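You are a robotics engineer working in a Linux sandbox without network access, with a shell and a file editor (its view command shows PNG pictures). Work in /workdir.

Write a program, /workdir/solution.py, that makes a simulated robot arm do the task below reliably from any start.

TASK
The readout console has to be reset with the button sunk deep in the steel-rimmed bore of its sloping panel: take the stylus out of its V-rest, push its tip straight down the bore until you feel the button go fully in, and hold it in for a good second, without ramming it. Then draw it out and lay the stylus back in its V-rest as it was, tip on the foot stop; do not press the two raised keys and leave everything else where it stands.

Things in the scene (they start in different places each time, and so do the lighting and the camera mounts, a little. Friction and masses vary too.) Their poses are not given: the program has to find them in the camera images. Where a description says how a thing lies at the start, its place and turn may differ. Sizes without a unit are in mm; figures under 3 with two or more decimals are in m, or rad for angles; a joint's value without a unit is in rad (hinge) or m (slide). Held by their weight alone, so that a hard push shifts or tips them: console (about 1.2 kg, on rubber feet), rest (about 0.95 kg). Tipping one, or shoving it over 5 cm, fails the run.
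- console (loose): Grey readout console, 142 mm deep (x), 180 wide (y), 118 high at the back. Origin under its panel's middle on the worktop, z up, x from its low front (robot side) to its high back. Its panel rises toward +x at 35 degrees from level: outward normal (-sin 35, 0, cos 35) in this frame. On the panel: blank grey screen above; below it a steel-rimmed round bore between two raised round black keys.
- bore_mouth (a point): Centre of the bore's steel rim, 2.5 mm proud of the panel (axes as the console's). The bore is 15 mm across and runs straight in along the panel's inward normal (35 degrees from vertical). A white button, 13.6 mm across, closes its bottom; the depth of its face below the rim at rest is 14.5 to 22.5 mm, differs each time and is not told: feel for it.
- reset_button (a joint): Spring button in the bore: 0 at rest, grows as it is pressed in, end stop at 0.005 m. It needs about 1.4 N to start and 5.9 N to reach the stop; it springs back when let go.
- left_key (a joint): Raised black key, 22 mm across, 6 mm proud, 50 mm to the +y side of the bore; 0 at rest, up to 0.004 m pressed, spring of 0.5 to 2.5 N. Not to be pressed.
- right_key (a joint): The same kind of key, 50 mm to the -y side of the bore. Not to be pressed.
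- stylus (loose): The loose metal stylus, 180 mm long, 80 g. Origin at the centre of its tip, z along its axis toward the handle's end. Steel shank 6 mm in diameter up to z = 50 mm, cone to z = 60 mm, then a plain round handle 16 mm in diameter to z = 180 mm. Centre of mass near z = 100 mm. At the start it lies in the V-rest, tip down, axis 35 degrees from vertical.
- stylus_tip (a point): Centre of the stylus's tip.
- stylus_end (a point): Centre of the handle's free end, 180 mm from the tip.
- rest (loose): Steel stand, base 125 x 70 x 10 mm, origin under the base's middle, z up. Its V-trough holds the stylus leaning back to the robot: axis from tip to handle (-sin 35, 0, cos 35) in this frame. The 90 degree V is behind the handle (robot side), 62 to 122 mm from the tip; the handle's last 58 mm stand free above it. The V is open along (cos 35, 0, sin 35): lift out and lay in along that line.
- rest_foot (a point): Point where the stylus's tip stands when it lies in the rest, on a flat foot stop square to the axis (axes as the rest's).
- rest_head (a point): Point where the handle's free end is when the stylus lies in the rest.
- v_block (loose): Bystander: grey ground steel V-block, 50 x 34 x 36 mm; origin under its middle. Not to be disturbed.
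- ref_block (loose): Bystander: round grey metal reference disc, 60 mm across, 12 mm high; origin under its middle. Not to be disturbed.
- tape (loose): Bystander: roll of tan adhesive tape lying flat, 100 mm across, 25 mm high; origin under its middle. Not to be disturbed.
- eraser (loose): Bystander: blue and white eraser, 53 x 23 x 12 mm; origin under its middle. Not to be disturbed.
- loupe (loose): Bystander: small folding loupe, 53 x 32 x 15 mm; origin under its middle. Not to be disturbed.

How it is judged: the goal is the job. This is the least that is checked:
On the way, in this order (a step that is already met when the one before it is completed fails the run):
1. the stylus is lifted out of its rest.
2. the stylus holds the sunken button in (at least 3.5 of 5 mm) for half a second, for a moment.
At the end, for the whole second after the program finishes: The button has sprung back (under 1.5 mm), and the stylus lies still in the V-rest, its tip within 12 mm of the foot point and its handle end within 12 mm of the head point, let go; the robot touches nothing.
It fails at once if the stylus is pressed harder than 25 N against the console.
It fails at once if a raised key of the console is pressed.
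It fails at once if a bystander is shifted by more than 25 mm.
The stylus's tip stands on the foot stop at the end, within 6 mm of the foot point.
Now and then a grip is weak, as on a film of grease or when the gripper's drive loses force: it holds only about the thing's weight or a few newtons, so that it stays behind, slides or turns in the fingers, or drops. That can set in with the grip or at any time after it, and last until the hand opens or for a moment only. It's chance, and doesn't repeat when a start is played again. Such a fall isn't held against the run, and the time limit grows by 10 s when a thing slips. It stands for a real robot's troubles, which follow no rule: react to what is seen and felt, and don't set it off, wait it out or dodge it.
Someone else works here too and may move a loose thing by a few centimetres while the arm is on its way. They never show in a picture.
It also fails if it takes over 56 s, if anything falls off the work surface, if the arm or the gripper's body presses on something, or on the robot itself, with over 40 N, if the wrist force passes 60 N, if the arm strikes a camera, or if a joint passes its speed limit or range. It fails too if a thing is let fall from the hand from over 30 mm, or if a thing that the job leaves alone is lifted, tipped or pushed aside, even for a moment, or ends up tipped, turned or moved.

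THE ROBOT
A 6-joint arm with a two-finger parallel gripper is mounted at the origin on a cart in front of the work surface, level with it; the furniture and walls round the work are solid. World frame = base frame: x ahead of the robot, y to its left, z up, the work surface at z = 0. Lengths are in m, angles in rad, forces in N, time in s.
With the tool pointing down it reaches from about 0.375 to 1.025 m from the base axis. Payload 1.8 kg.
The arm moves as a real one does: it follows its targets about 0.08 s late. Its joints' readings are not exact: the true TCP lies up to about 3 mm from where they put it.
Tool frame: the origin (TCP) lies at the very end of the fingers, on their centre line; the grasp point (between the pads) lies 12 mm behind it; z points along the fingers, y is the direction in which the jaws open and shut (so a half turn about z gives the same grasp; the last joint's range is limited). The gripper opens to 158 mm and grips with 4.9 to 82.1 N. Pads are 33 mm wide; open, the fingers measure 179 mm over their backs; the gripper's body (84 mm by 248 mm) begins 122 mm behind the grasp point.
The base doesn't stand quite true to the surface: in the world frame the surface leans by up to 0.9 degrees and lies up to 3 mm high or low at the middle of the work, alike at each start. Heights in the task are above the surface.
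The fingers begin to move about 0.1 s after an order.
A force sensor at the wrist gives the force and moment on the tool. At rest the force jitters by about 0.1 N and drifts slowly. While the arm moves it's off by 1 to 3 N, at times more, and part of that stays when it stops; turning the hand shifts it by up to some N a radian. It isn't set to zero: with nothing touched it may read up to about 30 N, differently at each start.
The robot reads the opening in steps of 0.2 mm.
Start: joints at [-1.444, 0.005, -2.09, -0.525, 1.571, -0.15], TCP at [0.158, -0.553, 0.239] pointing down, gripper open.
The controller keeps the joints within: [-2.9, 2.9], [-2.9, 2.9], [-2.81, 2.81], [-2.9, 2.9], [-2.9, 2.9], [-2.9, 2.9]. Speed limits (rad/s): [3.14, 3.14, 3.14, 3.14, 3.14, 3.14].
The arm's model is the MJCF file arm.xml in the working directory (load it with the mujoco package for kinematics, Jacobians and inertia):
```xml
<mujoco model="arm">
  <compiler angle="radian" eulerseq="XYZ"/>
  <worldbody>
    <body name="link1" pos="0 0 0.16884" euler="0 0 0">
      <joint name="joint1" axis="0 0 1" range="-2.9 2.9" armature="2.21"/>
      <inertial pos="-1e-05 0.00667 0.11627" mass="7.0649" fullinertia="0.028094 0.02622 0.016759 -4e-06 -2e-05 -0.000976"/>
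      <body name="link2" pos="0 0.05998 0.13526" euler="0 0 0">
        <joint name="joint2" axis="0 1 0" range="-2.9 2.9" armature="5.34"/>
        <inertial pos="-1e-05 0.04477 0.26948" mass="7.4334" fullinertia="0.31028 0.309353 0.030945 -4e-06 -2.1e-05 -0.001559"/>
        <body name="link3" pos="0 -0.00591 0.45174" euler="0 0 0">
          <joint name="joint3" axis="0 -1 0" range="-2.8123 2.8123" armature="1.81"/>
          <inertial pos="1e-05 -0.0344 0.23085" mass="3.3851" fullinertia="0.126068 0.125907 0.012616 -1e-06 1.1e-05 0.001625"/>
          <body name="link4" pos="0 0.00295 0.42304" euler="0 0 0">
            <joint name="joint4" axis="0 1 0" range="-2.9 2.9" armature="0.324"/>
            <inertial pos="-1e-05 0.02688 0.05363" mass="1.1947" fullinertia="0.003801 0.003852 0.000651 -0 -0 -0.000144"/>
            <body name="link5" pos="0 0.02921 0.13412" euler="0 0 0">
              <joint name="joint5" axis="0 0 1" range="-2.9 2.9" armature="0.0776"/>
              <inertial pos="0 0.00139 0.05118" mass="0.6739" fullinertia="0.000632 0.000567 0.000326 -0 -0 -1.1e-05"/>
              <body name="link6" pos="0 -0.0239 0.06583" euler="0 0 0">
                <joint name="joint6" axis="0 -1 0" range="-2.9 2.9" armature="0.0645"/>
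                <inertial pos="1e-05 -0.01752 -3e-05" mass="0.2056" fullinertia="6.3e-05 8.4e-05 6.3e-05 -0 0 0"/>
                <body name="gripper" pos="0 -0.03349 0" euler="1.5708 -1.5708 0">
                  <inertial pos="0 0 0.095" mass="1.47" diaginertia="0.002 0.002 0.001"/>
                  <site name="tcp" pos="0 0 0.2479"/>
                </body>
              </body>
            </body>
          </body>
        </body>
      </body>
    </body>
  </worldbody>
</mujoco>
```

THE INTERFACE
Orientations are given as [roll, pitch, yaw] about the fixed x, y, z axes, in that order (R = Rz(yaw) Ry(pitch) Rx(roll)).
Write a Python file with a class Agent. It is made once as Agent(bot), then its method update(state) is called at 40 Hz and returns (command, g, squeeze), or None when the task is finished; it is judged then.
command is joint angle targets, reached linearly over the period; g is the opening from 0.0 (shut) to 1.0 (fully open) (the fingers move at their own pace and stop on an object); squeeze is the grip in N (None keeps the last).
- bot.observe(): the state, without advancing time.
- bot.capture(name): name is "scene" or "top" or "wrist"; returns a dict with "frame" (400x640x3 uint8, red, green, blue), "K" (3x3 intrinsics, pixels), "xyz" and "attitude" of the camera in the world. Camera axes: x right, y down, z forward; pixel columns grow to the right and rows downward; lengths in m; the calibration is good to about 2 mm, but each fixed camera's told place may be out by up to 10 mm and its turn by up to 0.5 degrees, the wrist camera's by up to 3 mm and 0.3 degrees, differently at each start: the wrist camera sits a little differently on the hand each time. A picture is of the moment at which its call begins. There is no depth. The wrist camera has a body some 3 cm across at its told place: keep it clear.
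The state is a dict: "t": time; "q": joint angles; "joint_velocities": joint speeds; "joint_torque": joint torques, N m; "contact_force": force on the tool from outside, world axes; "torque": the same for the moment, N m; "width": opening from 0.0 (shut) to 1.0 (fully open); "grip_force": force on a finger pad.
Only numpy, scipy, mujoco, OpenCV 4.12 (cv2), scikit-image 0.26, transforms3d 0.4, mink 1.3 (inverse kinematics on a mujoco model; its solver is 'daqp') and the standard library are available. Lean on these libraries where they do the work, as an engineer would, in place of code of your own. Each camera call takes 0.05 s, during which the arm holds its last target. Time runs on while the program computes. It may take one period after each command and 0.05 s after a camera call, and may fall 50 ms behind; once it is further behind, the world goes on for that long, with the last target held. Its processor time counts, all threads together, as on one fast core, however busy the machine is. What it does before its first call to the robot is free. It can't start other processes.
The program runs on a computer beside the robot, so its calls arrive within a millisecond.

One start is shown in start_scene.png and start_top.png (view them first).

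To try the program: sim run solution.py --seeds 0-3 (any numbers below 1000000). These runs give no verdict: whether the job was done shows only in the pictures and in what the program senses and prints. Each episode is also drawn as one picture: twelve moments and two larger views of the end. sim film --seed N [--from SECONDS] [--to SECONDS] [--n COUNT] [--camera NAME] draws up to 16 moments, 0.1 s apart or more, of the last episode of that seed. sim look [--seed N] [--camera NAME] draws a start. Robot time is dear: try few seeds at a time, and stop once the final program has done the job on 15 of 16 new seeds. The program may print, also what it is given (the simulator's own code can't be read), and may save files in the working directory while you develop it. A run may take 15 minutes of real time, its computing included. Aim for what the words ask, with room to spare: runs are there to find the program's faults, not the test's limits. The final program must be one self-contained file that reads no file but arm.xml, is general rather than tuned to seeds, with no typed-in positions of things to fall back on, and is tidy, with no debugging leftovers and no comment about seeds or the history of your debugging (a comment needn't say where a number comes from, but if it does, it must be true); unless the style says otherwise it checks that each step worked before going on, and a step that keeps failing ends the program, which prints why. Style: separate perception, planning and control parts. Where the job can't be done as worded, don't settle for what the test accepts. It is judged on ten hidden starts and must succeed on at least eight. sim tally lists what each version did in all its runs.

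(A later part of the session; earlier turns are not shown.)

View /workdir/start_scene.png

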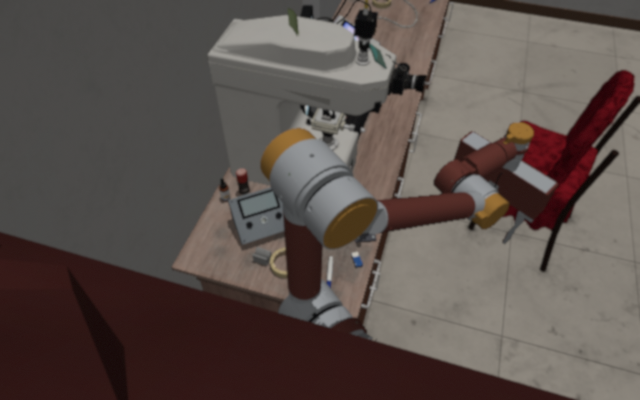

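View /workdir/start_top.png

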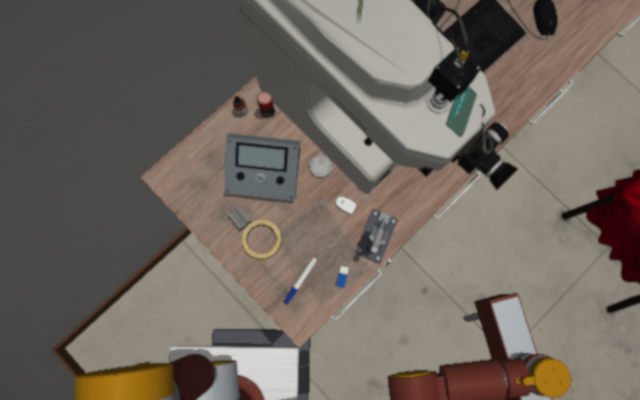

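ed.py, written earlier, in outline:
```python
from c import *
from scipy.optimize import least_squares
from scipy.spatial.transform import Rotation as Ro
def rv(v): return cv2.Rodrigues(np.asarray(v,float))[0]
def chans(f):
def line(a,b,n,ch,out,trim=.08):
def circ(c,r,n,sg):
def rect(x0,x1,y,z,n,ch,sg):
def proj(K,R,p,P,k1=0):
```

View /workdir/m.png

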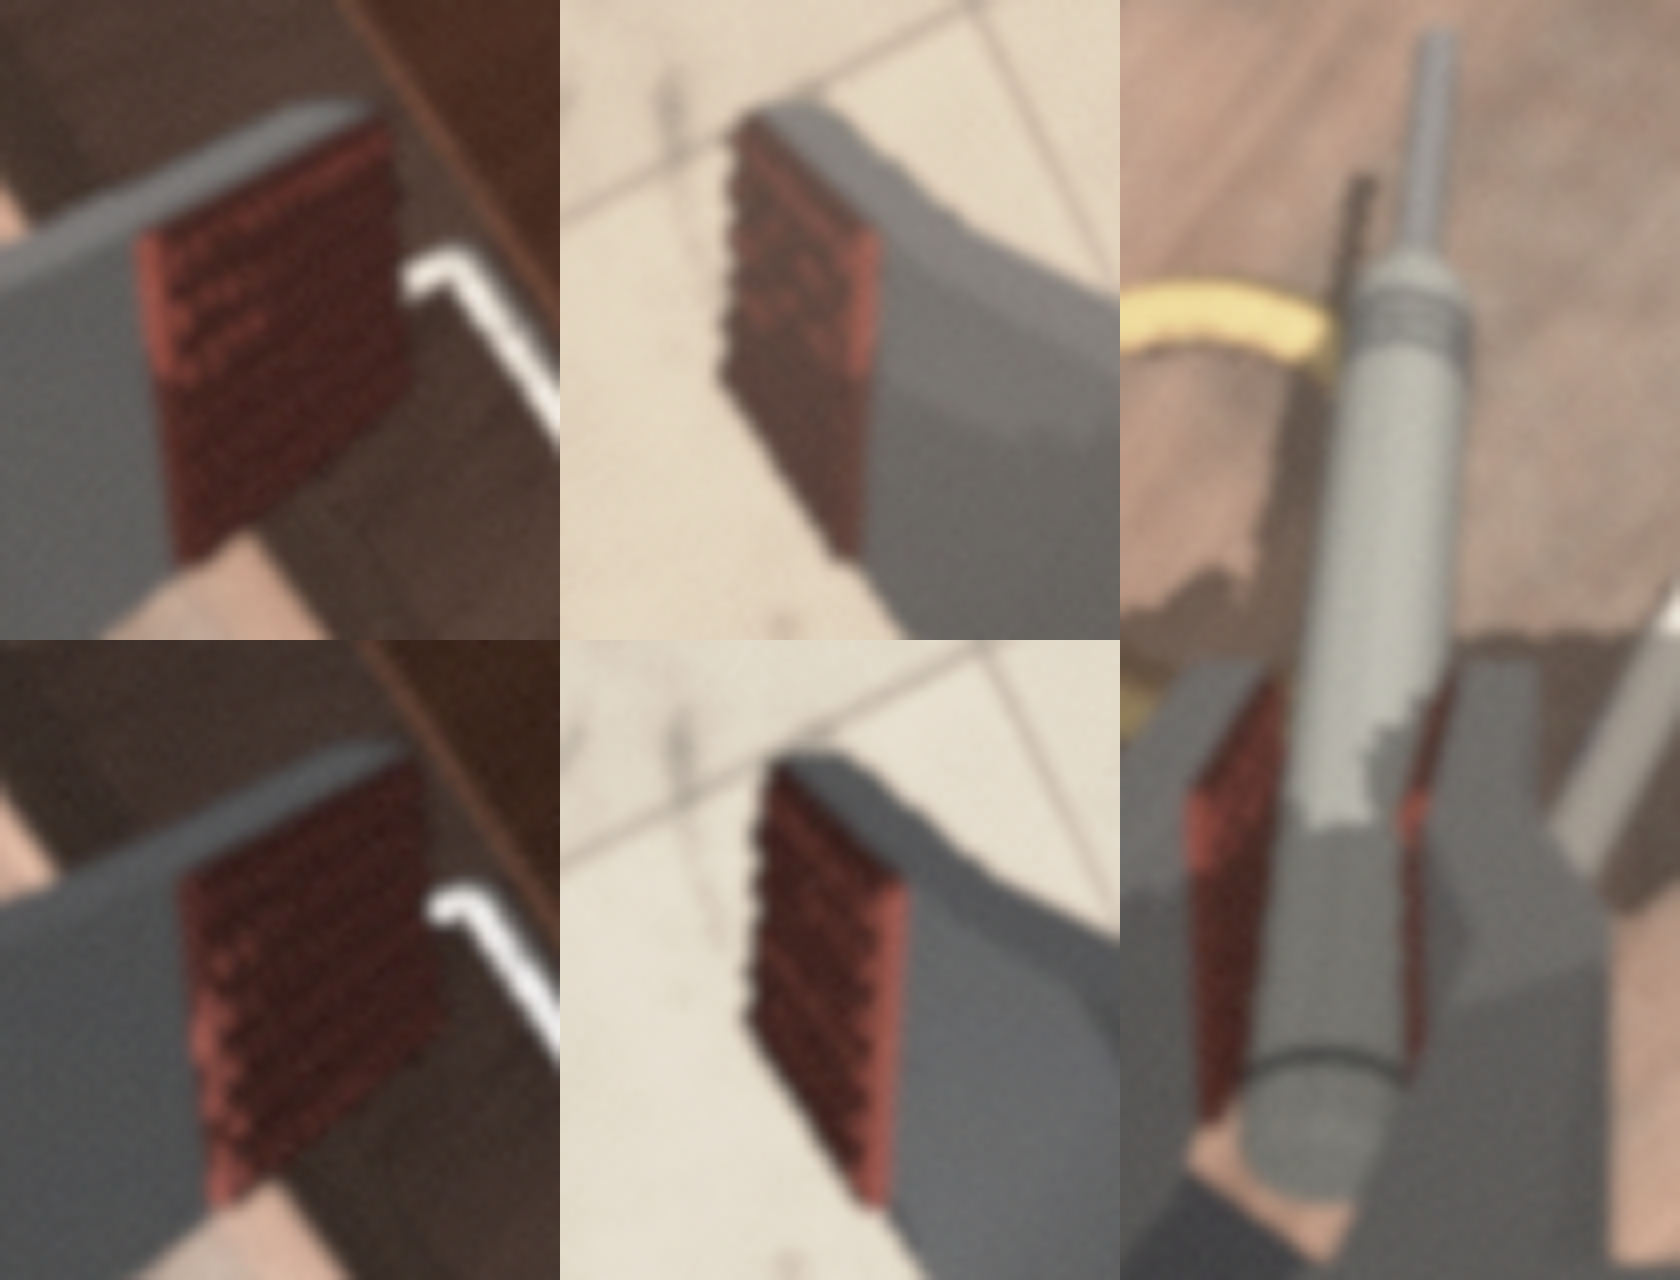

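```bash
cd /workdir; cat > cal2.py <<'E'
from ed import *
import ed
L,tr=pickle.load(open(sorted(glob.glob('d/sv*'))[-1],'rb'))
X,_=pickle.load(open(sorted(glob.glob('d/ex*'))[-1],'rb'))
x=np.array([0.3063,-2.1727,-2.0495,4.9991,0.4011,-2.0716,2.2592,-0.4661,-1.4516,6.5553,-14.8381,4.0335])
o=np.array([.4248,-.3016,-.0035]);Ro_=rv(x[9:12]/1e3)@euler2mat(0,0,-.4196)
a=np.array([-.5736,0,.8192]);f=np.array([45.5,0,26]);s=np.arange(40,186,1.);out=[]
for l in [L[2],L[3],L[4],L[5],X[2]]:
    c=l['wrist'];R=euler2mat(*c['attitude']);p=c['xyz']+R@x[:3]/1e3;R=R@rv(x[3:6]/1e3)
    v=Ro_.T@(p-o)*1e3-f;v-=a*(v@a);v/=np.linalg.norm(v)
    u=proj(c['K'],R,p,o+(f+s[:,None]*a+8*v)@Ro_.T/1e3).astype(np.float32)
    out.append(cv2.remap(chans(c['frame'])[0],u[:,:1],u[:,1:],cv2.INTER_CUBIC)[:,0])
t=np.c_[s,np.array(out).T].round().astype(int);print(t[10:42]);print(t[124:])
def pads(w,zn,t,xt,sl):
    E=[]
    for sg in (1,-1):
        y=sg*(w/2+t);E+= [line((-15,y,zn),(15,y,zn),14,1,(0,-sg,0)),line((xt,y,zn),(xt+sl,y,0),10,1,(-1,0,0))]
    return np.vstack(E)
V=[L[3],L[7],L[9],X[0],X[1],X[2],X[13]]
y=np.array([-42,3,16.5,0,0,0,0.])
def pr(l,y):
    c=l['wrist'];P,Q=fk(l['st']['q']);R=Q.T@euler2mat(*c['attitude']);p=Q.T@(c['xyz']-P)*1e3+y[4:]
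    return lambda Z:proj(c['K'],R,p,Z)
def ch(f): f=f.astype(np.float32);return [f.mean(2),f[...,0]-f[...,1]]
for r in (6,4,2,2):
    M=[measure(ch(l['wrist']['frame']),pr(l,y),pads(l['st']['width']*158,*y[:4]),r) for l in V]
    res=lambda y:np.concatenate([((pr(l,y)(pads(l['st']['width']*158,*y[:4])[:,:3])-t)*n).sum(1)[ok] for l,(t,n,ok) in zip(V,M)]+[[(y[6]+2)*3,(y[2]-16.5)*3]])
    S=least_squares(res,y,loss='cauchy',f_scale=.4);y=S.x;print(y,len(S.fun),np.median(abs(S.fun)))
E
python cal2.py
```

```text
[[ 50 149 141 139 143 145]
 [ 51 149 141 140 143 144]
 [ 52 149 141 139 142 144]
 [ 53 149 141 138 141 144]
 [ 54 150 142 136 139 145]
 [ 55 149 142 137 137 145]
 [ 56 149 142 136 136 144]
 [ 57 149 142 135 136 143]
 [ 58 150 142 137 138 142]
 [ 59 151 143 140 142 145]
 [ 60 154 145 143 149 150]
 [ 61 157 146 148 153 157]
 [ 62 161 147 153 157 164]
 [ 63 165 147 153 156 168]
 [ 64 166 147 152 153 169]
 [ 65 164 146 145 146 166]
 [ 66 158 143 139 137 161]
 [ 67 150 139 132 127 150]
 [ 68 142 136 128 128 140]
 [ 69 137 132 128 129 138]
 [ 70 136 129 128 129 139]
 [ 71 133 128 128 126 141]
 [ 72 132 127 128 127 138]
 [ 73 132 127 129 131 138]
 [ 74 134 128 131 130 140]
 [ 75 137 130 133 128 140]
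 [ 76 141 133 135 132 136]
 [ 77 146 137 143 144 136]
 [ 78 153 140 151 153 145]
 [ 79 160 144 155 160 157]
 [ 80 167 150 158 160 168]
 [ 81 172 154 160 162 172]]
[[164 180 169 168 169 108]
 [165 180 169 168 170 106]
 [166 180 168 167 170 107]
 [167 180 167 169 169 106]
 [168 179 167 169 171 105]
 [169 178 166 168 171 107]
 [170 178 166 168 168 107]
 [171 178 162 164 165 106]
 [172 175 158 155 152 107]
 [173 164 150 139 136 102]
 [174 151 143 132 139  83]
 [175 145 140 142 154  75]
 [176 153 142 156 166  91]
 [177 165 150 166 171 103]
 [178 175 158 170 173 107]
 [179 178 166 174 178 107]
 [180 183 170 179 184 110]
 [181 189 176 184 188 113]
 [182 195 179 183 185 115]
 [183 197 183 179 183 115]
 [184 190 185 176 183 107]
 [185 180 187 174 183 108]]
[-46.8617   2.6703  16.4989  -0.1021   2.1781   1.2721  -2.0025] 332 0.16668603756424893
[-46.9845   2.6051  16.5     -0.1037   2.1468   1.2333  -1.9999] 338 0.16722318406662953
[-46.9894   2.6024  16.5     -0.0954   2.1402   1.23    -2.    ] 338 0.1702012276430564
[-46.9851   2.6023  16.5     -0.0778   2.142    1.2295  -2.    ] 338 0.16494875021303468
```

```bash
cd /workdir; cat > solution.py <<'E'
"""Reset the console's sunken button with the stylus, then lay the stylus back in its V-rest.

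Perception fits edge models of the things to camera pictures, planning turns the poses found
into hand poses, control moves the arm and feels for contact, and Agent runs the job step by step.
Poses are 4x4 matrices; units are m, rad, N and s, except in the edge models (mm).
"""
from collections import namedtuple

import cv2
import mink
import mujoco
import numpy as np
from scipy.interpolate import CubicSpline
from scipy.optimize import least_squares
from scipy.spatial.transform import Rotation, Slerp
from transforms3d.euler import euler2mat

cv2.setNumThreads(1)

DT = 0.025
MM = 1e-3
DEG = np.pi / 180
X, Y, Z = np.eye(3)
SLOPE = 35 * DEG
MAX_OPENING = 158 * MM
STYLUS_LENGTH = 180 * MM


class Failure(Exception):
    """The job cannot go on."""


def pose(position=(0, 0, 0), rotvec=(0, 0, 0)):
    T = np.eye(4)
    T[:3, :3] = cv2.Rodrigues(np.asarray(rotvec, float))[0]
    T[:3, 3] = position
    return T


def apply(T, points):
    return np.asarray(points) @ T[:3, :3].T + T[:3, 3]


def shifted(T, offset):
    return pose(offset) @ T


def unit(v):
    return v / np.linalg.norm(v, axis=-1, keepdims=True)


def heading(T):
    """Yaw of a frame whose y axis is level."""
    return np.arctan2(-T[0, 1], T[1, 1])


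def distance(A, B):
    return np.linalg.norm(A[:3, 3] - B[:3, 3])


inv = np.linalg.inv

# The stylus's frame when it lies in the rest (x along the V's opening, z along the stylus), and
# the bore's frame at its mouth (x up the panel, z outward) over the console's footprint.
SEAT = pose((45.5 * MM, 0, 26 * MM), -SLOPE * Y)
MOUTH = pose((0, 0, 67 * MM), -SLOPE * Y)


# ============================================================================ perception

BRIGHT, RED, ANY = 0, 1, 2      # what rises across an edge: brightness, redness, or either way

# Edge samples: place, direction along the edge, direction across it, kind, and the part's name.
Edges = namedtuple("Edges", "point along across kind part")
Fit = namedtuple("Fit", "pose support")


def join(pieces):
    return Edges(*(np.concatenate(column) for column in zip(*pieces)))


def line(a, b, across, count, kind, part):
    a, b = np.array(a, float), np.array(b, float)
    share = (np.arange(count)[:, None] + 1) / (count + 1)
    return Edges((a + share * (b - a)) * MM, np.tile(unit(b - a), (count, 1)),
                 np.tile(np.array(across, float), (count, 1)), np.full(count, kind), np.full(count, part))


def arc(centre, radius, count, kind, part, outward=1.0, axial=0.0, middle=0.0, span=2 * np.pi):
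    """Part of a circle about z; `outward` and `axial` make up the direction across it."""
    angle = middle + span * ((np.arange(count) + 0.5) / count - 0.5)
    radial = np.c_[np.cos(angle), np.sin(angle), np.zeros(count)]
    return Edges((np.array(centre) + radius * radial) * MM, np.cross(Z, radial),
                 outward * radial + axial * Z, np.full(count, kind), np.full(count, part))


def rectangle(x0, x1, y, z, outward, count, part):
    corners = [(x0, -y, z), (x1, -y, z), (x1, y, z), (x0, y, z), (x0, -y, z)]
    return join(line(a, b, outward * side, count, BRIGHT, part)
                for a, b, side in zip(corners, corners[1:], (-Y, X, Y, -X)))


def placed(T, edges):
    R = T[:3, :3]
    return edges._replace(point=apply(T, edges.point), along=edges.along @ R.T, across=edges.across @ R.T)


# Each model gives the edges seen from `eye`, the camera's place in the thing's frame.

def console_model(eye):
    return placed(MOUTH, join([
        rectangle(29.8, 80.6, 56.6, 2.0, -1, 10, "bezel"),
        rectangle(22.0, 87.9, 65.0, -0.3, 1, 10, "bezel"),
        arc((-1.2, 50, 0.7), 11.3, 14, BRIGHT, "keys"),
        arc((-1.2, -50, 0.7), 11.3, 14, BRIGHT, "keys"),
        arc((0, 0, 0), 11.6, 20, BRIGHT, "rim", outward=-1)]))


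def rest_model(eye):
    pieces = [arc((x, y, 12.4), 4.3, 10, BRIGHT, "screws", outward=-1)
              for x in (-52.4, 52.4) for y in (-25.3, 25.3)]
    for side in (-1, 1):
        z = 0 if side * eye[1] > 35 * MM else 10
        pieces.append(line((-62.5, side * 34.8, z), (62.5, side * 34.8, z), side * Y, 18, RED, "base"))
        z = 0 if side * eye[0] > 62.5 * MM else 10
        pieces.append(line((side * 62.5, -35, z), (side * 62.5, 35, z), side * X, 12, RED, "base"))
    return join(pieces)


def stylus_model(eye):
    facing = np.arctan2(eye[1], eye[0])
    beside = np.array([-np.sin(facing), np.cos(facing), 0])
    pieces = []
    for side in (-beside, beside):
        pieces.append(line(8 * side + 62 * Z, 8 * side + 178 * Z, side, 16, ANY, "handle"))
        pieces.append(line(3 * side, 3 * side + 48 * Z, side, 8, ANY, "shank"))
    for z, axial, part in ((67, -1, "band"), (78, 1, "band"), (173, -1, "groove"), (176, 1, "groove")):
        pieces.append(arc((0, 0, z), 8, 7, BRIGHT, part, 0, axial, facing, 110 * DEG))
    far_side = facing + np.pi if eye[2] > STYLUS_LENGTH else facing
    pieces.append(arc((0, 0, 180), 7.6, 9, ANY, "cap", middle=far_side, span=130 * DEG))
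    pieces.append(arc((0, 0, 0), 3, 3, ANY, "tip", middle=facing, span=60 * DEG))
    return join(pieces)


def loaded_rest_model(eye):
    return join([rest_model(eye), placed(SEAT, stylus_model(apply(inv(SEAT), eye)))])


def pads_model(opening):
    """The borders between the red pads and the grey fingers, in the tool frame."""
    pieces = []
    for side in (-1, 1):
        y = side * (opening / MM / 2 + 2.6)
        pieces.append(line((-16, y, -47), (16, y, -47), -side * Y, 14, RED, "pads"))
        pieces.append(line((16.5, y, -47), (16.5, y, 0), -X, 10, RED, "pads"))
    edges = join(pieces)
    return lambda eye: edges


class Picture:
    """A camera frame with its calibration, and the fitting of edge models to it."""

    MIN_STEP = 2.0      # least slope, in grey levels a pixel, that counts as an edge

    def __init__(self, frame, K, camera, rows):
        """`camera` is the camera's pose; only the first `rows` rows show the scene."""
        self.K, self.camera = K, camera
        rgb = frame[:rows].astype(np.float32)
        self.planes = cv2.merge([rgb.mean(axis=2), 1.5 * (rgb[..., 0] - rgb[..., 1])])
        self._slopes = {}

    def slopes(self, blur):
        if blur not in self._slopes:
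            smooth = cv2.GaussianBlur(self.planes, (0, 0), blur)
            self._slopes[blur] = np.dstack([cv2.Sobel(smooth, -1, dx, 1 - dx, scale=1 / 8) for dx in (1, 0)])
        return self._slopes[blur]

    def rays(self, points):
        return (points - self.camera[:3, 3]) @ self.camera[:3, :3] @ self.K.T

    def project(self, points):
        h = self.rays(points)
        return h[..., :2] / h[..., 2:]

    def outline(self, model, T):
        """The model's edges for pose T, with their pixels and their normals in the picture."""
        edges = model(apply(inv(T), self.camera[:3, 3]))
        world = placed(T, edges)
        pixel = self.project(world.point)
        along = self.project(world.point + MM * world.along) - pixel
        across = self.project(world.point + MM * world.across) - pixel
        normal = unit(along[:, ::-1] * (-1, 1))
        normal *= np.where(np.sum(normal * across, axis=1) < 0, -1, 1)[:, None]
        return edges, pixel, normal

    def response(self, pixels, normal, kind, blur, interpolation):
        """Slope across each edge sample (rows) at each of its trial pixels (columns)."""
        g = cv2.remap(self.slopes(blur), pixels.astype(np.float32, copy=False), None, interpolation)
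        nx, ny = normal.astype(np.float32).T[:, :, None]
        bright, red = g[..., 0] * nx + g[..., 2] * ny, g[..., 1] * nx + g[..., 3] * ny
        out = np.where(kind[:, None] == BRIGHT, bright, red)
        either = kind == ANY
        out[either] = np.hypot(bright[either], red[either])
        return out

    def search(self, model, poses, offsets, blur=1.0, stride=1, count=1):
        """The best of `poses`, each tried at all world `offsets`; every part weighs the same."""
        moves = (offsets @ self.camera[:3, :3] @ self.K.T).astype(np.float32)
        found = []
        for T in poses:
            edges, _, normal = self.outline(model, T)
            point, kind, part, normal = (a[::stride] for a in (edges.point, edges.kind, edges.part, normal))
            h = self.rays(apply(T, point)).astype(np.float32)[:, None] + moves
            slope = self.response(h[..., :2] / h[..., 2:], normal, kind, blur, cv2.INTER_LINEAR)
            _, index, size = np.unique(part, return_inverse=True, return_counts=True)
            score = (1 / size[index] / len(size)).astype(np.float32) @ (slope / (np.abs(slope) + 4))
            found.append((score.max(), shifted(T, offsets[score.argmax()])))
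        return [T for _, T in sorted(found, key=lambda item: -item[0])[:count]]

    def match(self, model, T, reach):
        """For each edge sample the picture's edge within `reach` pixels across it, if any."""
        edges, pixel, normal = self.outline(model, T)
        steps = np.arange(-reach, reach + 0.01, 0.25)
        slope = self.response(pixel[:, None] + normal[:, None] * steps[:, None], normal, edges.kind,
                              0.5, cv2.INTER_CUBIC)
        peak = (slope[:, 1:-1] > slope[:, :-2]) & (slope[:, 1:-1] >= slope[:, 2:])
        merit = np.where(peak, slope[:, 1:-1], 0) * np.exp(-(steps[1:-1] / reach) ** 2)
        best, rows = merit.argmax(axis=1) + 1, np.arange(len(pixel))
        before, top, after = (slope[rows, best + k] for k in (-1, 0, 1))
        gap = steps[best] + 0.125 * (before - after) / np.minimum(before - 2 * top + after, -1e-6)
        seen = peak[rows, best - 1] & (top > self.MIN_STEP)
        return edges, pixel + gap[:, None] * normal, normal, np.where(seen, gap, np.inf)

    def support(self, model, T):
        """For each part, the share of its edge samples that the picture bears out."""
        edges, _, _, gap = self.match(model, T, 2.0)
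        return {str(part): np.mean(np.abs(gap[edges.part == part]) < 1.0) for part in np.unique(edges.part)}

    def fit(self, model, start, spread, reaches=(3.0, 2.0, 1.5), pivot=np.eye(4)):
        """Refine a pose. `spread` is how far off it may be (3 shifts, 3 turns) in the frame `pivot`."""
        spread, before, after = np.array(spread), start @ pivot, inv(pivot)

        def moved(x):
            return before @ pose(*np.split(x * spread, 2)) @ after

        x = np.zeros(6)
        for reach in reaches:
            edges, target, normal, gap = self.match(model, moved(x), reach)
            seen = np.isfinite(gap)
            point, target, normal = edges.point[seen], target[seen], normal[seen]

            def misfit(x):
                return np.r_[np.sum((self.project(apply(moved(x), point)) - target) * normal, axis=1), 0.5 * x]

            x = least_squares(misfit, x, loss="soft_l1", f_scale=0.15 * reach, xtol=1e-3, ftol=1e-3, max_nfev=15).x
        return Fit(moved(x), self.support(model, moved(x)))


def grid(xs, ys, zs=(0.0,)):
    return np.stack(np.meshgrid(xs, ys, zs), axis=-1).reshape(-1, 3)


def spaced(half, step):
    return np.arange(-round(half / step), round(half / step) + 1) * step


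def mean_support(fit):
    return np.mean(list(fit.support.values()))


class Eyes:
    """Finds the console, the rest and the stylus."""

    WRIST_ROWS = 294            # the gripper's body fills the picture below this row
    STANDING = (20 * MM, 20 * MM, 4 * MM, 0.5 * DEG, 0.5 * DEG, 10 * DEG)

    def __init__(self, bot, kinematics):
        self.bot, self.kinematics = bot, kinematics
        self.mount_error = np.eye(4)

    def capture(self, name):
        """A picture, and the hand's pose at that moment."""
        hand = self.kinematics.forward(self.bot.observe()["q"])
        shot = self.bot.capture(name)
        camera = pose(shot["xyz"])
        camera[:3, :3] = euler2mat(*shot["attitude"])
        if name == "wrist":
            camera = hand @ self.mount_error @ inv(hand) @ camera
        return Picture(shot["frame"], shot["K"], camera, self.WRIST_ROWS if name == "wrist" else None), hand

    def calibrate_wrist(self, opening):
        """Correct the wrist camera's place on the hand from where it sees the pads."""
        picture, hand = self.capture("wrist")
        model = pads_model(opening)
        start = picture.search(model, [hand], grid(*[spaced(5 * MM, MM)] * 2) @ hand[:3, :3].T)[0]
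        fit = picture.fit(model, start, (3 * MM, 3 * MM, 3 * MM, 0.01 * DEG, 0.01 * DEG, 0.2 * DEG))
        if fit.support["pads"] > 0.6:
            self.mount_error = self.mount_error @ inv(fit.pose) @ hand
        return fit.support["pads"] > 0.6

    def survey(self, picture, model):
        """Rough pose of a thing anywhere in reach, facing the robot, from the top camera's picture."""
        centre = np.array([0.55, 0, 0])
        places = centre + grid(spaced(0.30, 5 * MM), spaced(0.50, 5 * MM))
        places = places[np.abs(np.linalg.norm(places, axis=1) - 0.6) < 0.25]
        poses = [pose(centre, yaw * Z) for yaw in spaced(66 * DEG, 6 * DEG)]
        starts = picture.search(model, poses, places - centre, stride=3, count=6)
        return max((picture.fit(model, T, self.STANDING) for T in starts), key=mean_support)

    def locate(self, picture, model, guess, good):
        """A standing thing near `guess`, searched for if it is not there; None unless `good`."""
        yaw = heading(guess)
        fit = picture.fit(model, pose(guess[:3, 3], yaw * Z), self.STANDING)
        if not good(fit.support):
            poses = [pose(guess[:3, 3], (yaw + turn) * Z) for turn in spaced(28 * DEG, 4 * DEG)]
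            starts = picture.search(model, poses, grid(*[spaced(80 * MM, 3 * MM)] * 2), blur=1.5, stride=3, count=3)
            fit = max((picture.fit(model, T, self.STANDING) for T in starts), key=mean_support)
        return fit if good(fit.support) else None

    def console(self, picture, guess):
        fit = self.locate(picture, console_model, guess, lambda s: s["bezel"] > 0.8 and s["keys"] > 0.6)
        return fit and fit.pose

    def rest(self, picture, guess):
        fit = self.locate(picture, rest_model, guess, lambda s: s["base"] > 0.5 and s["screws"] > 0.35)
        return fit and fit.pose

    def loaded_rest(self, picture, rest):
        """The rest's pose refined with the stylus in it, or None if the stylus does not lie there."""
        fit = picture.fit(loaded_rest_model, rest, (3 * MM, 3 * MM, 3 * MM, 0.7 * DEG, 0.7 * DEG, DEG))
        return fit.pose if self.is_stylus(fit.support) else None

    @staticmethod
    def is_stylus(support):
        return support["handle"] > 0.5 and support["band"] + support["groove"] + support["cap"] > 1.6

    def held_stylus(self, picture, hand, guess):
        """The stylus's pose in the hand, where it can slide and turn between the pads; or None."""
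        def refine(T):
            pivot = pose((0, 0, apply(inv(T), apply(hand, PAD_CENTRE))[2]))
            return picture.fit(stylus_model, T, (MM, 0.5 * MM, 5 * MM, 0.3 * DEG, 3 * DEG, 1e-6), pivot=pivot)

        fit = refine(hand @ guess)
        if not self.is_stylus(fit.support):
            starts = []
            for angle in np.arange(-6, 62, 2) * DEG:
                T = hand @ grip_pose(angle, 0.14)
                offsets = grid(spaced(6 * MM, 3 * MM), [0], np.arange(-45, 40, 1.0) * MM) @ T[:3, :3].T
                starts += picture.search(stylus_model, [T], offsets, blur=0.5)
            starts = picture.search(stylus_model, starts, np.zeros((1, 3)), blur=0.5, count=5)
            fit = max(map(refine, starts), key=mean_support)
        return inv(hand) @ fit.pose if self.is_stylus(fit.support) else None


# ============================================================================ planning

PAD_CENTRE = np.array([0, 0, -12 * MM])     # the grasp point in the tool frame
GRIP_REACH = 147 * MM                       # tip to grasp point: the fingers just clear the V


def grip_pose(angle, reach):
    """A stylus in the tool frame, `angle` from the fingers, its tip `reach` from the grasp point."""
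    return pose(PAD_CENTRE, np.pi * X) @ pose(rotvec=-angle * Y) @ pose(-reach * Z)


def grip_angle(grip):
    return np.arctan2(-grip[0, 2], -grip[2, 2])


NOMINAL_GRIP = grip_pose(SLOPE, GRIP_REACH)     # taken with the hand pointing straight down


def hand_at_rest(rest, grip, out=0.0, up=0.0):
    """Hand pose that has the stylus `out` of the V and its tip `up` from the foot stop."""
    return rest @ SEAT @ pose((out, 0, up)) @ inv(grip)


def hand_at_bore(console, grip, gap):
    """Hand pose that has the stylus on the bore's axis, its tip `gap` outside the mouth."""
    return console @ MOUTH @ pose(gap * Z) @ inv(grip)


def hand_over_rest(rest):
    """Hand pose clear above the handle, from which the wrist camera sees the whole rest."""
    return shifted(hand_at_rest(rest, NOMINAL_GRIP), 65 * MM * Z - 10 * MM * rest[:3, 0])


def hand_beside_rest(rest, grip):
    """Hand pose that has the stylus lifted wholly clear of the rest."""
    return hand_at_rest(rest, grip, 28 * MM, 50 * MM)


def path(poses, duration):
    """Hand poses, one each period, on a smooth curve through `poses` that starts and ends at rest."""
    points = np.array([T[:3, 3] for T in poses])
    turns = Rotation.from_matrix([T[:3, :3] for T in poses])
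    legs = np.linalg.norm(np.diff(points, axis=0), axis=1) + 0.1 * (turns[:-1].inv() * turns[1:]).magnitude()
    knots = np.r_[0, np.cumsum(np.sqrt(legs + 1e-6))]
    u = np.linspace(0, 1, int(np.ceil(duration / DT)) + 1)[1:]
    s = knots[-1] * np.minimum(10 * u ** 3 - 15 * u ** 4 + 6 * u ** 5, 1)
    curve = CubicSpline(knots, points, bc_type="natural")
    return [pose(p, r) for p, r in zip(curve(s), Slerp(knots, turns)(s).as_rotvec())]


class Kinematics:
    def __init__(self):
        model = mujoco.MjModel.from_xml_path("arm.xml")
        self.configuration = mink.Configuration(model)
        self.task = mink.FrameTask("tcp", "site", position_cost=1.0, orientation_cost=0.3)
        self.limits = [mink.ConfigurationLimit(model, min_distance_from_limits=0.03)]

    def forward(self, q):
        self.configuration.update(q)
        return self.configuration.get_transform_frame_to_world("tcp", "site").as_matrix()

    def inverse(self, T, q):
        """Joint angles for hand pose T, near q."""
        self.configuration.update(q)
        self.task.set_target(mink.SE3.from_matrix(T))
        for _ in range(3):
            speed = mink.solve_ik(self.configuration, [self.task], DT, "daqp", 1e-6, limits=self.limits)
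            self.configuration.integrate_inplace(speed, DT)
        return self.configuration.q


# ============================================================================ control

class Arm:
    """Motions as generators that yield once each control period."""

    MAX_JOINT_STEP = 2.4 * DT
    BUMP = 14.0                 # a change of force that no free motion causes

    def __init__(self, kinematics, state):
        self.kinematics, self.state = kinematics, state
        self.q = state["q"].copy()
        self.target = kinematics.forward(self.q)
        self.opening, self.squeeze = MAX_OPENING, None
        self.zero = state["contact_force"].copy()

    def command(self):
        return self.q, self.opening / MAX_OPENING, self.squeeze

    def hand(self):
        return self.kinematics.forward(self.state["q"])

    def width(self):
        return self.state["width"] * MAX_OPENING

    def force(self):
        return self.state["contact_force"] - self.zero

    def aim(self, T):
        q = self.kinematics.inverse(T, self.q)
        if np.abs(q - self.q).max() > self.MAX_JOINT_STEP or distance(self.kinematics.forward(q), T) > 3 * MM:
            raise Failure("a hand pose is out of the arm's reach")
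        self.q, self.target = q, T

    def wait(self, seconds):
        for _ in range(round(seconds / DT)):
            yield

    def mean_force(self, seconds=0.15):
        readings = []
        for _ in self.wait(seconds):
            yield
            readings.append(self.force())
        return np.mean(readings, axis=0)

    def tare(self):
        self.zero = self.zero + (yield from self.mean_force())

    def move(self, *poses, pace=1.0, settle=0.2):
        """Move through `poses`; a `pace` under 1 is slower."""
        poses = [self.target, *poses]
        length = sum(distance(A, B) + 0.2 * Rotation.from_matrix((inv(A) @ B)[:3, :3]).magnitude()
                     for A, B in zip(poses, poses[1:]))
        before = self.force()
        for T in path(poses, (0.15 + 2.6 * np.sqrt(length)) / pace):
            if np.linalg.norm(self.force()) > np.linalg.norm(before) + self.BUMP:
                self.q = self.state["q"].copy()
                raise Failure("the hand bumped into something")
            self.aim(T)
            yield
        yield from self.wait(settle)

    def feel(self, direction, travel, speed, limit):
        """Creep along `direction` until the force passes `limit`; returns whether it did."""
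        force = self.force()
        for _ in range(round(travel / speed / DT)):
            force = (force + self.force()) / 2
            if np.linalg.norm(force) > limit:
                return True
            self.aim(shifted(self.target, direction * speed * DT))
            yield
        return False

    def set_fingers(self, opening, squeeze=None):
        """Order an opening and wait until the fingers stand still."""
        self.opening, self.squeeze = opening, squeeze
        yield from self.wait(0.25)
        for _ in range(20):
            width = self.width()
            yield from self.wait(0.075)
            if abs(self.width() - width) < 0.5 * MM:
                return


# ============================================================================ the job

class Slip(Exception):
    """The stylus is not where it was taken in the fingers."""


class Agent:
    TRIES = 4
    SQUEEZE = 40.0
    OPEN = 60 * MM
    PRESS_FORCE = 8.5           # safely over the 5.9 N that takes the button to its stop
    HOLD_FORCE = 7.0
    HOLD_TIME = 1.4

    def __init__(self, bot):
        kinematics = Kinematics()
        self.eyes = Eyes(bot, kinematics)
        self.arm = Arm(kinematics, bot.observe())
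        self.console = self.rest = None
        self.grip = None            # the stylus in the tool frame, while it is held
        self.seen_grip = None       # the same as the wrist camera first saw it
        self.pressed = False
        self.steps = self.job()

    def update(self, state):
        self.arm.state = state
        try:
            next(self.steps)
        except StopIteration:
            return None
        except Failure as reason:
            self.say(f"giving up: {reason}")
            return None
        return self.arm.command()

    def say(self, text):
        print(f"{self.arm.state['t']:5.1f} s  {text}")

    def job(self):
        self.survey()
        for _ in range(self.TRIES):
            try:
                yield from self.take_stylus()
                yield from self.reset_console()
            except Slip as reason:
                self.say(f"slip: {reason}")
            yield from self.return_stylus()
            if self.pressed:
                self.say("done")
                return
        raise Failure("the button could not be pressed")

    def survey(self):
        if not any(self.eyes.calibrate_wrist(self.arm.width()) for _ in range(self.TRIES)):
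            raise Failure("the wrist camera does not see the finger pads")
        picture, _ = self.eyes.capture("top")
        console, rest = self.eyes.survey(picture, console_model), self.eyes.survey(picture, rest_model)
        if min(mean_support(console), mean_support(rest)) < 0.4:
            raise Failure("the top camera does not show both the console and the rest")
        self.console, self.rest = console.pose, rest.pose

    def look_for(self, name, locate):
        """A wrist picture, the hand's pose, and what `locate` finds in that picture."""
        for _ in range(self.TRIES):
            picture, hand = self.eyes.capture("wrist")
            found = locate(picture, getattr(self, name))
            if found is not None:
                moved = distance(found, getattr(self, name))
                setattr(self, name, found)
                return picture, hand, moved
        raise Failure(f"the wrist camera does not find the {name}")

    def stylus_in_rest(self):
        picture, hand, moved = self.look_for("rest", self.eyes.rest)
        rest = self.eyes.loaded_rest(picture, self.rest)
        if rest is None:
            raise Failure("the stylus does not lie in its rest")
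        self.rest = rest
        return hand, moved

    def check_grip(self, picture, hand):
        seen = self.eyes.held_stylus(picture, hand, self.seen_grip) if self.arm.width() > 10 * MM else None
        if seen is None:
            self.grip = None
            raise Slip("the stylus has left the hand")
        if distance(seen, self.seen_grip) > 3 * MM:
            self.grip = self.seen_grip = seen
            raise Slip("the stylus has moved in the fingers")

    def take_stylus(self):
        arm = self.arm
        arm.opening = self.OPEN
        for _ in range(self.TRIES):
            yield from arm.move(hand_over_rest(self.rest))
            _, moved = self.stylus_in_rest()
            if moved > 20 * MM:
                continue
            yield from arm.move(hand_at_rest(self.rest, NOMINAL_GRIP))
            _, moved = self.stylus_in_rest()
            if moved < 5 * MM:
                break
            yield from arm.move(shifted(arm.target, 60 * MM * Z), settle=0)
        else:
            raise Failure("the rest does not stay in place")
        correction = hand_at_rest(self.rest, NOMINAL_GRIP) @ inv(arm.hand())
        yield from arm.move(correction @ arm.target)
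        grip = inv(arm.hand()) @ self.rest @ SEAT
        self.grip = grip_pose(grip_angle(grip), 0)
        self.grip[[0, 2], 3] = grip[[0, 2], 3]
        yield from arm.set_fingers(0.0, self.SQUEEZE)
        self.seen_grip = self.grip
        self.seen_grip = self.eyes.held_stylus(*self.eyes.capture("wrist"), self.grip)
        yield from arm.move(hand_at_rest(self.rest, self.grip, 10 * MM, 6 * MM))
        self.check_grip(*self.eyes.capture("wrist"))
        self.say("stylus taken")

    def reset_console(self):
        arm = self.arm
        via = [hand_beside_rest(self.rest, self.grip)]
        for _ in range(self.TRIES):
            yield from arm.move(*via, hand_at_bore(self.console, self.grip, 60 * MM))
            via = []
            picture, hand, _ = self.look_for("console", self.eyes.console)
            self.check_grip(picture, hand)
            yield from arm.move(hand_at_bore(self.console, self.grip, 12 * MM))
            picture, hand, moved = self.look_for("console", self.eyes.console)
            self.check_grip(picture, hand)
            if moved > 5 * MM:
                continue
            yield from arm.move(hand_at_bore(self.console, self.grip, 5 * MM))
            yield from self.press()
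            yield from arm.move(hand_at_bore(self.console, self.grip, 8 * MM), pace=0.5, settle=0.1)
            self.check_grip(*self.eyes.capture("wrist"))
            if self.pressed:
                return
        raise Failure("the stylus does not get down the bore")

    def press(self):
        arm = self.arm
        mouth = self.console @ MOUTH
        axis = mouth[:3, 2]

        def depth():
            return -apply(inv(mouth), (arm.hand() @ self.grip)[:3, 3])[2]

        yield from arm.tare()
        touch, held = None, 0.0
        for _ in arm.wait(9.0):
            push = arm.force() @ axis
            if push < 1.0:
                touch = depth()
            if np.linalg.norm(arm.force()) > 3.0 and depth() < 9 * MM:
                self.say("the tip met the rim")
                return
            if depth() > 34 * MM or depth() - touch > 9 * MM:
                self.say("no end stop felt")
                return
            if push > self.PRESS_FORCE or (held and push > self.HOLD_FORCE):
                held += DT
                if held >= self.HOLD_TIME:
                    self.pressed = depth() - touch > 4 * MM
                    self.say(f"held {push:.1f} N at {depth() / MM:.1f} mm, {(depth() - touch) / MM:.1f} mm past first touch")
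                    return
            else:
                held = 0.0
                speed = np.interp(push, (1.0, 5.0), (11 * MM, 3.5 * MM))
                arm.aim(shifted(arm.target, -axis * speed * DT))
            yield

    def return_stylus(self):
        arm = self.arm
        if self.grip is not None:
            via = []
            if distance(arm.target, hand_at_rest(self.rest, self.grip)) > 0.1:
                via = [shifted(arm.target, 45 * MM * (arm.target @ self.grip)[:3, 2])]
            yield from arm.move(*via, hand_beside_rest(self.rest, self.grip))
            self.look_for("rest", self.eyes.rest)
            yield from arm.move(hand_at_rest(self.rest, self.grip, 15 * MM, 10 * MM))
            self.look_for("rest", self.eyes.rest)
            yield from arm.move(hand_at_rest(self.rest, self.grip, 4 * MM, 4 * MM))
            yield from arm.tare()
            seat = self.rest @ SEAT
            yield from arm.feel(-seat[:3, 2], 10 * MM, 5 * MM, 1.2)
            yield from arm.move(shifted(arm.target, MM * seat[:3, 2]))
            yield from arm.feel(-seat[:3, 0], 9 * MM, 5 * MM, 1.2)
        yield from arm.set_fingers(self.OPEN)
        self.grip = None
        yield from arm.move(hand_over_rest(self.rest))
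        self.stylus_in_rest()
E
cat > off.py <<'E'
import pickle,glob,time,numpy as np,cv2
from solution import *
np.set_printoptions(precision=2,suppress=True,linewidth=170)
kin=Kinematics()
class Bot:
    def observe(s): return s.d['st']
    def capture(s,n): return s.d[n]
bot=Bot();eyes=Eyes(bot,kin)
def sh(T): return 'None' if T is None else str(T[:3,3]*1e3)+str(Rotation.from_matrix(T[:3,:3]).as_euler('xyz',degrees=True))
def sup(f): return {k:round(float(v),2) for k,v in f.items()}
def draw(frame,pic,items,s=3):
    im=cv2.resize(frame[:,:,::-1],None,fx=s,fy=s,interpolation=cv2.INTER_CUBIC)
    for m,T in items:
        e,px,n=pic.outline(m,T);g=pic.match(m,T,2.)[3]
        for p,k in zip(px,g): cv2.circle(im,tuple(((p+.5)*s).astype(int)),1,(0,255,0) if abs(k)<1 else (0,0,255),-1)
    return im
E
cat > t1.py <<'E'
from off import *
X_,_=pickle.load(open(sorted(glob.glob('d/ex*'))[-1],'rb'))
bot.d=X_[0];print(eyes.calibrate_wrist(.158),sh(eyes.mount_error))
p,_=eyes.capture('top');t=time.process_time()
c=eyes.survey(p,console_model);r=eyes.survey(p,rest_model);print(time.process_time()-t,sh(c.pose),sup(c.support),sh(r.pose),sup(r.support))
con,rest=c.pose,r.pose;print(sh(NOMINAL_GRIP))
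for i,d in enumerate(X_[1:],1):
    bot.d=d;p,h=eyes.capture('wrist');t=time.process_time()
    if i in(7,8,9,10):
        con=eyes.console(p,con);print(i,'con',sh(con),sh(con@MOUTH),sup(p.support(console_model,con)))
    elif i!=6:
        rest=eyes.rest(p,rest);print(i,'rest',sh(rest),sup(p.support(rest_model,rest)))
        if i in(1,2,13,14):
            l=eyes.loaded_rest(p,rest);print('   loaded',sh(l),sup(p.support(loaded_rest_model,rest if l is None else l)))
            if i==2:print(sh(inv(h)@l@SEAT))
    if 3<=i<=12:
        g=eyes.held_stylus(p,h,NOMINAL_GRIP);print('      held',sh(g),g is not None and sup(p.support(stylus_model,h@g)))
    print('%.2f'%(time.process_time()-t))
bot.d=X_[0];d=X_[0]['top']
for s in range(1,7):
    p=Picture(cv2.imread(f'pics/look_{s}.png')[:,:,::-1],d['K'],eyes.capture('top')[0].camera,None)
    c=eyes.survey(p,console_model);r=eyes.survey(p,rest_model);print(sh(c.pose),sup(c.support),sh(r.pose),sup(r.support))
E
OMP_NUM_THREADS=1 python t1.py
```

```text
True [ 1.98  1.2  -1.92][-0.    0.    0.19]
3.3455975859999993 [526.62  -0.07  -5.91][-0.    0.01 14.25] {'bezel': 1.0, 'keys': 1.0, 'rim': 0.9} [ 413.74 -290.16  -15.02][ -0.02  -0.07 -24.2 ] {'base': 1.0, 'screws': 1.0}
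[ 84.32   0.   108.42][180.  35.   0.]
1 rest [ 421.35 -301.26   -4.37][  0.08   0.07 -24.17] {'base': 0.9, 'screws': 0.9}
   loaded [ 421.41 -301.27   -3.49][  0.28  -0.45 -24.12] {'band': 0.86, 'base': 0.9, 'cap': 0.67, 'groove': 1.0, 'handle': 0.62, 'screws': 0.9, 'shank': 0.81, 'tip': 0.0}
0.37
2 rest [ 421.53 -301.32   -3.64][  0.04   0.18 -24.23] {'base': 0.8, 'screws': 0.72}
   loaded [ 421.6  -301.26   -2.76][  0.65  -0.16 -24.14] {'band': 0.86, 'base': 0.8, 'cap': 0.56, 'groove': 1.0, 'handle': 0.53, 'screws': 0.75, 'shank': 0.75, 'tip': 0.0}
[ 83.11   1.49 107.41][-179.21   35.14    0.81]
0.09
3 rest [ 421.62 -301.3    -4.55][  0.03  -0.14 -24.26] {'base': 0.78, 'screws': 0.72}
      held [ 85.37  -0.03 106.76][179.8   35.65  -0.  ] {'band': 0.86, 'cap': 0.67, 'groove': 1.0, 'handle': 0.66, 'shank': 0.62, 'tip': 0.0}
0.07
4 rest [ 421.37 -300.92   -4.34][  0.06  -0.01 -24.42] {'base': 0.83, 'screws': 0.82}
      held [ 85.79  -0.22 106.57][179.87  35.88  -0.  ] {'band': 0.93, 'cap': 0.67, 'groove': 1.0, 'handle': 0.72, 'shank': 0.75, 'tip': 0.67}
0.11
5 rest [ 421.09 -300.74   -5.23][  0.02   0.03 -24.47] {'base': 0.85, 'screws': 0.72}
      held [ 83.67   2.05 105.58][179.34  34.41   0.  ] {'band': 0.93, 'cap': 0.78, 'groove': 1.0, 'handle': 0.62, 'shank': 0.81, 'tip': 1.0}
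0.12
      held [ 84.01   1.07 105.76][179.67  34.64   0.  ] {'band': 0.93, 'cap': 0.78, 'groove': 1.0, 'handle': 0.75, 'shank': 1.0, 'tip': 0.33}
0.06
7 con [534.16 -10.31  -1.6 ][ 0.01 -0.01 14.44] [534.15 -10.33  65.4 ][  0.02 -35.01  14.43] {'bezel': 1.0, 'keys': 1.0, 'rim': 1.0}
      held [ 84.3    1.49 106.44][179.42  34.95   0.  ] {'band': 1.0, 'cap': 0.67, 'groove': 1.0, 'handle': 0.88, 'shank': 0.56, 'tip': 0.67}
0.50
8 con [534.21 -10.22  -1.47][ 0.1  -0.   14.54] [534.23 -10.33  65.53][  0.12 -35.    14.46] {'bezel': 1.0, 'keys': 1.0, 'rim': 0.95}
      held [ 84.26   1.48 106.52][179.43  34.94   0.  ] {'band': 0.93, 'cap': 0.78, 'groove': 1.0, 'handle': 0.88, 'shank': 0.56, 'tip': 0.67}
0.10
9 con [534.38 -10.19  -1.44][ 0.06 -0.01 14.51] [534.39 -10.26  65.56][  0.07 -35.01  14.47] {'bezel': 1.0, 'keys': 0.96, 'rim': 0.95}
      held [ 84.85   1.4  106.63][179.42  35.39  -0.  ] {'band': 0.93, 'cap': 0.78, 'groove': 1.0, 'handle': 0.84, 'shank': 0.56, 'tip': 0.0}
0.11
10 con [534.12 -10.27  -1.67][ 0.07  0.04 14.49] [534.19 -10.33  65.33][  0.08 -34.96  14.44] {'bezel': 1.0, 'keys': 1.0, 'rim': 1.0}
      held [ 84.26   0.88 105.36][179.73  34.73   0.  ] {'band': 1.0, 'cap': 0.67, 'groove': 1.0, 'handle': 0.81, 'shank': 0.62, 'tip': 1.0}
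0.08
11 rest [ 421.26 -300.92   -3.78][  0.04   0.06 -24.39] {'base': 0.8, 'screws': 0.78}
      held [ 85.25  -0.47 106.79][179.99  35.58  -0.  ] {'band': 0.93, 'cap': 0.67, 'groove': 1.0, 'handle': 0.78, 'shank': 0.88, 'tip': 1.0}
0.09
12 rest [ 421.4  -300.99   -4.52][  0.03  -0.07 -24.34] {'base': 0.8, 'screws': 0.8}
      held [ 85.18  -0.47 107.14][179.94  35.59  -0.  ] {'band': 0.86, 'cap': 0.33, 'groove': 1.0, 'handle': 0.84, 'shank': 0.75, 'tip': 0.0}
0.09
13 rest [ 420.9  -300.06   -3.72][  0.14   0.13 -25.23] {'base': 0.8, 'screws': 0.7}
   loaded [ 420.93 -300.05   -2.51][  0.54  -0.17 -25.16] {'band': 0.86, 'base': 0.8, 'cap': 0.78, 'groove': 1.0, 'handle': 0.62, 'screws': 0.72, 'shank': 0.69, 'tip': 0.0}
0.10
14 rest [ 420.71 -299.88   -4.89][  0.09  -0.   -25.19] {'base': 0.88, 'screws': 0.9}
   loaded [ 420.77 -299.88   -4.24][  0.34  -0.42 -25.11] {'band': 0.86, 'base': 0.88, 'cap': 1.0, 'groove': 0.93, 'handle': 0.59, 'screws': 0.9, 'shank': 0.75, 'tip': 0.0}
0.10
[526.65  -0.05  -5.98][ 0.    0.01 14.24] {'bezel': 1.0, 'keys': 1.0, 'rim': 0.85} [ 414.02 -290.29  -16.63][ -0.01  -0.08 -24.22] {'base': 1.0, 'screws': 1.0}
[542.96 -20.86 -39.29][ -0.34   0.14 -11.57] {'bezel': 1.0, 'keys': 1.0, 'rim': 0.65} [ 473.93 -239.78  -45.2 ][ -0.11  -0.06 -32.85] {'base': 1.0, 'screws': 1.0}
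[520.87 -51.19 -34.83][-0.05  0.13  5.92] {'bezel': 1.0, 'keys': 1.0, 'rim': 0.7} [ 434.16 -289.25  -42.53][ -0.    -0.1  -28.67] {'base': 1.0, 'screws': 1.0}
[528.98  22.35 -22.2 ][ -0.28   0.47 -15.14] {'bezel': 1.0, 'keys': 1.0, 'rim': 0.3} [ 413.1  -244.23  -26.74][  0.06  -0.01 -31.9 ] {'base': 1.0, 'screws': 1.0}
[512.72  -5.83 -44.24][-0.1   0.9  -7.59] {'bezel': 1.0, 'keys': 1.0, 'rim': 1.0} [ 375.35 -296.85  -55.84][  0.01   0.01 -35.71] {'base': 1.0, 'screws': 1.0}
[538.96 -20.48 -39.96][-0.13  0.34 -2.97] {'bezel': 1.0, 'keys': 1.0, 'rim': 1.0} [ 476.36 -248.33  -43.68][  0.09  -0.02 -24.27] {'base': 1.0, 'screws': 1.0}
```

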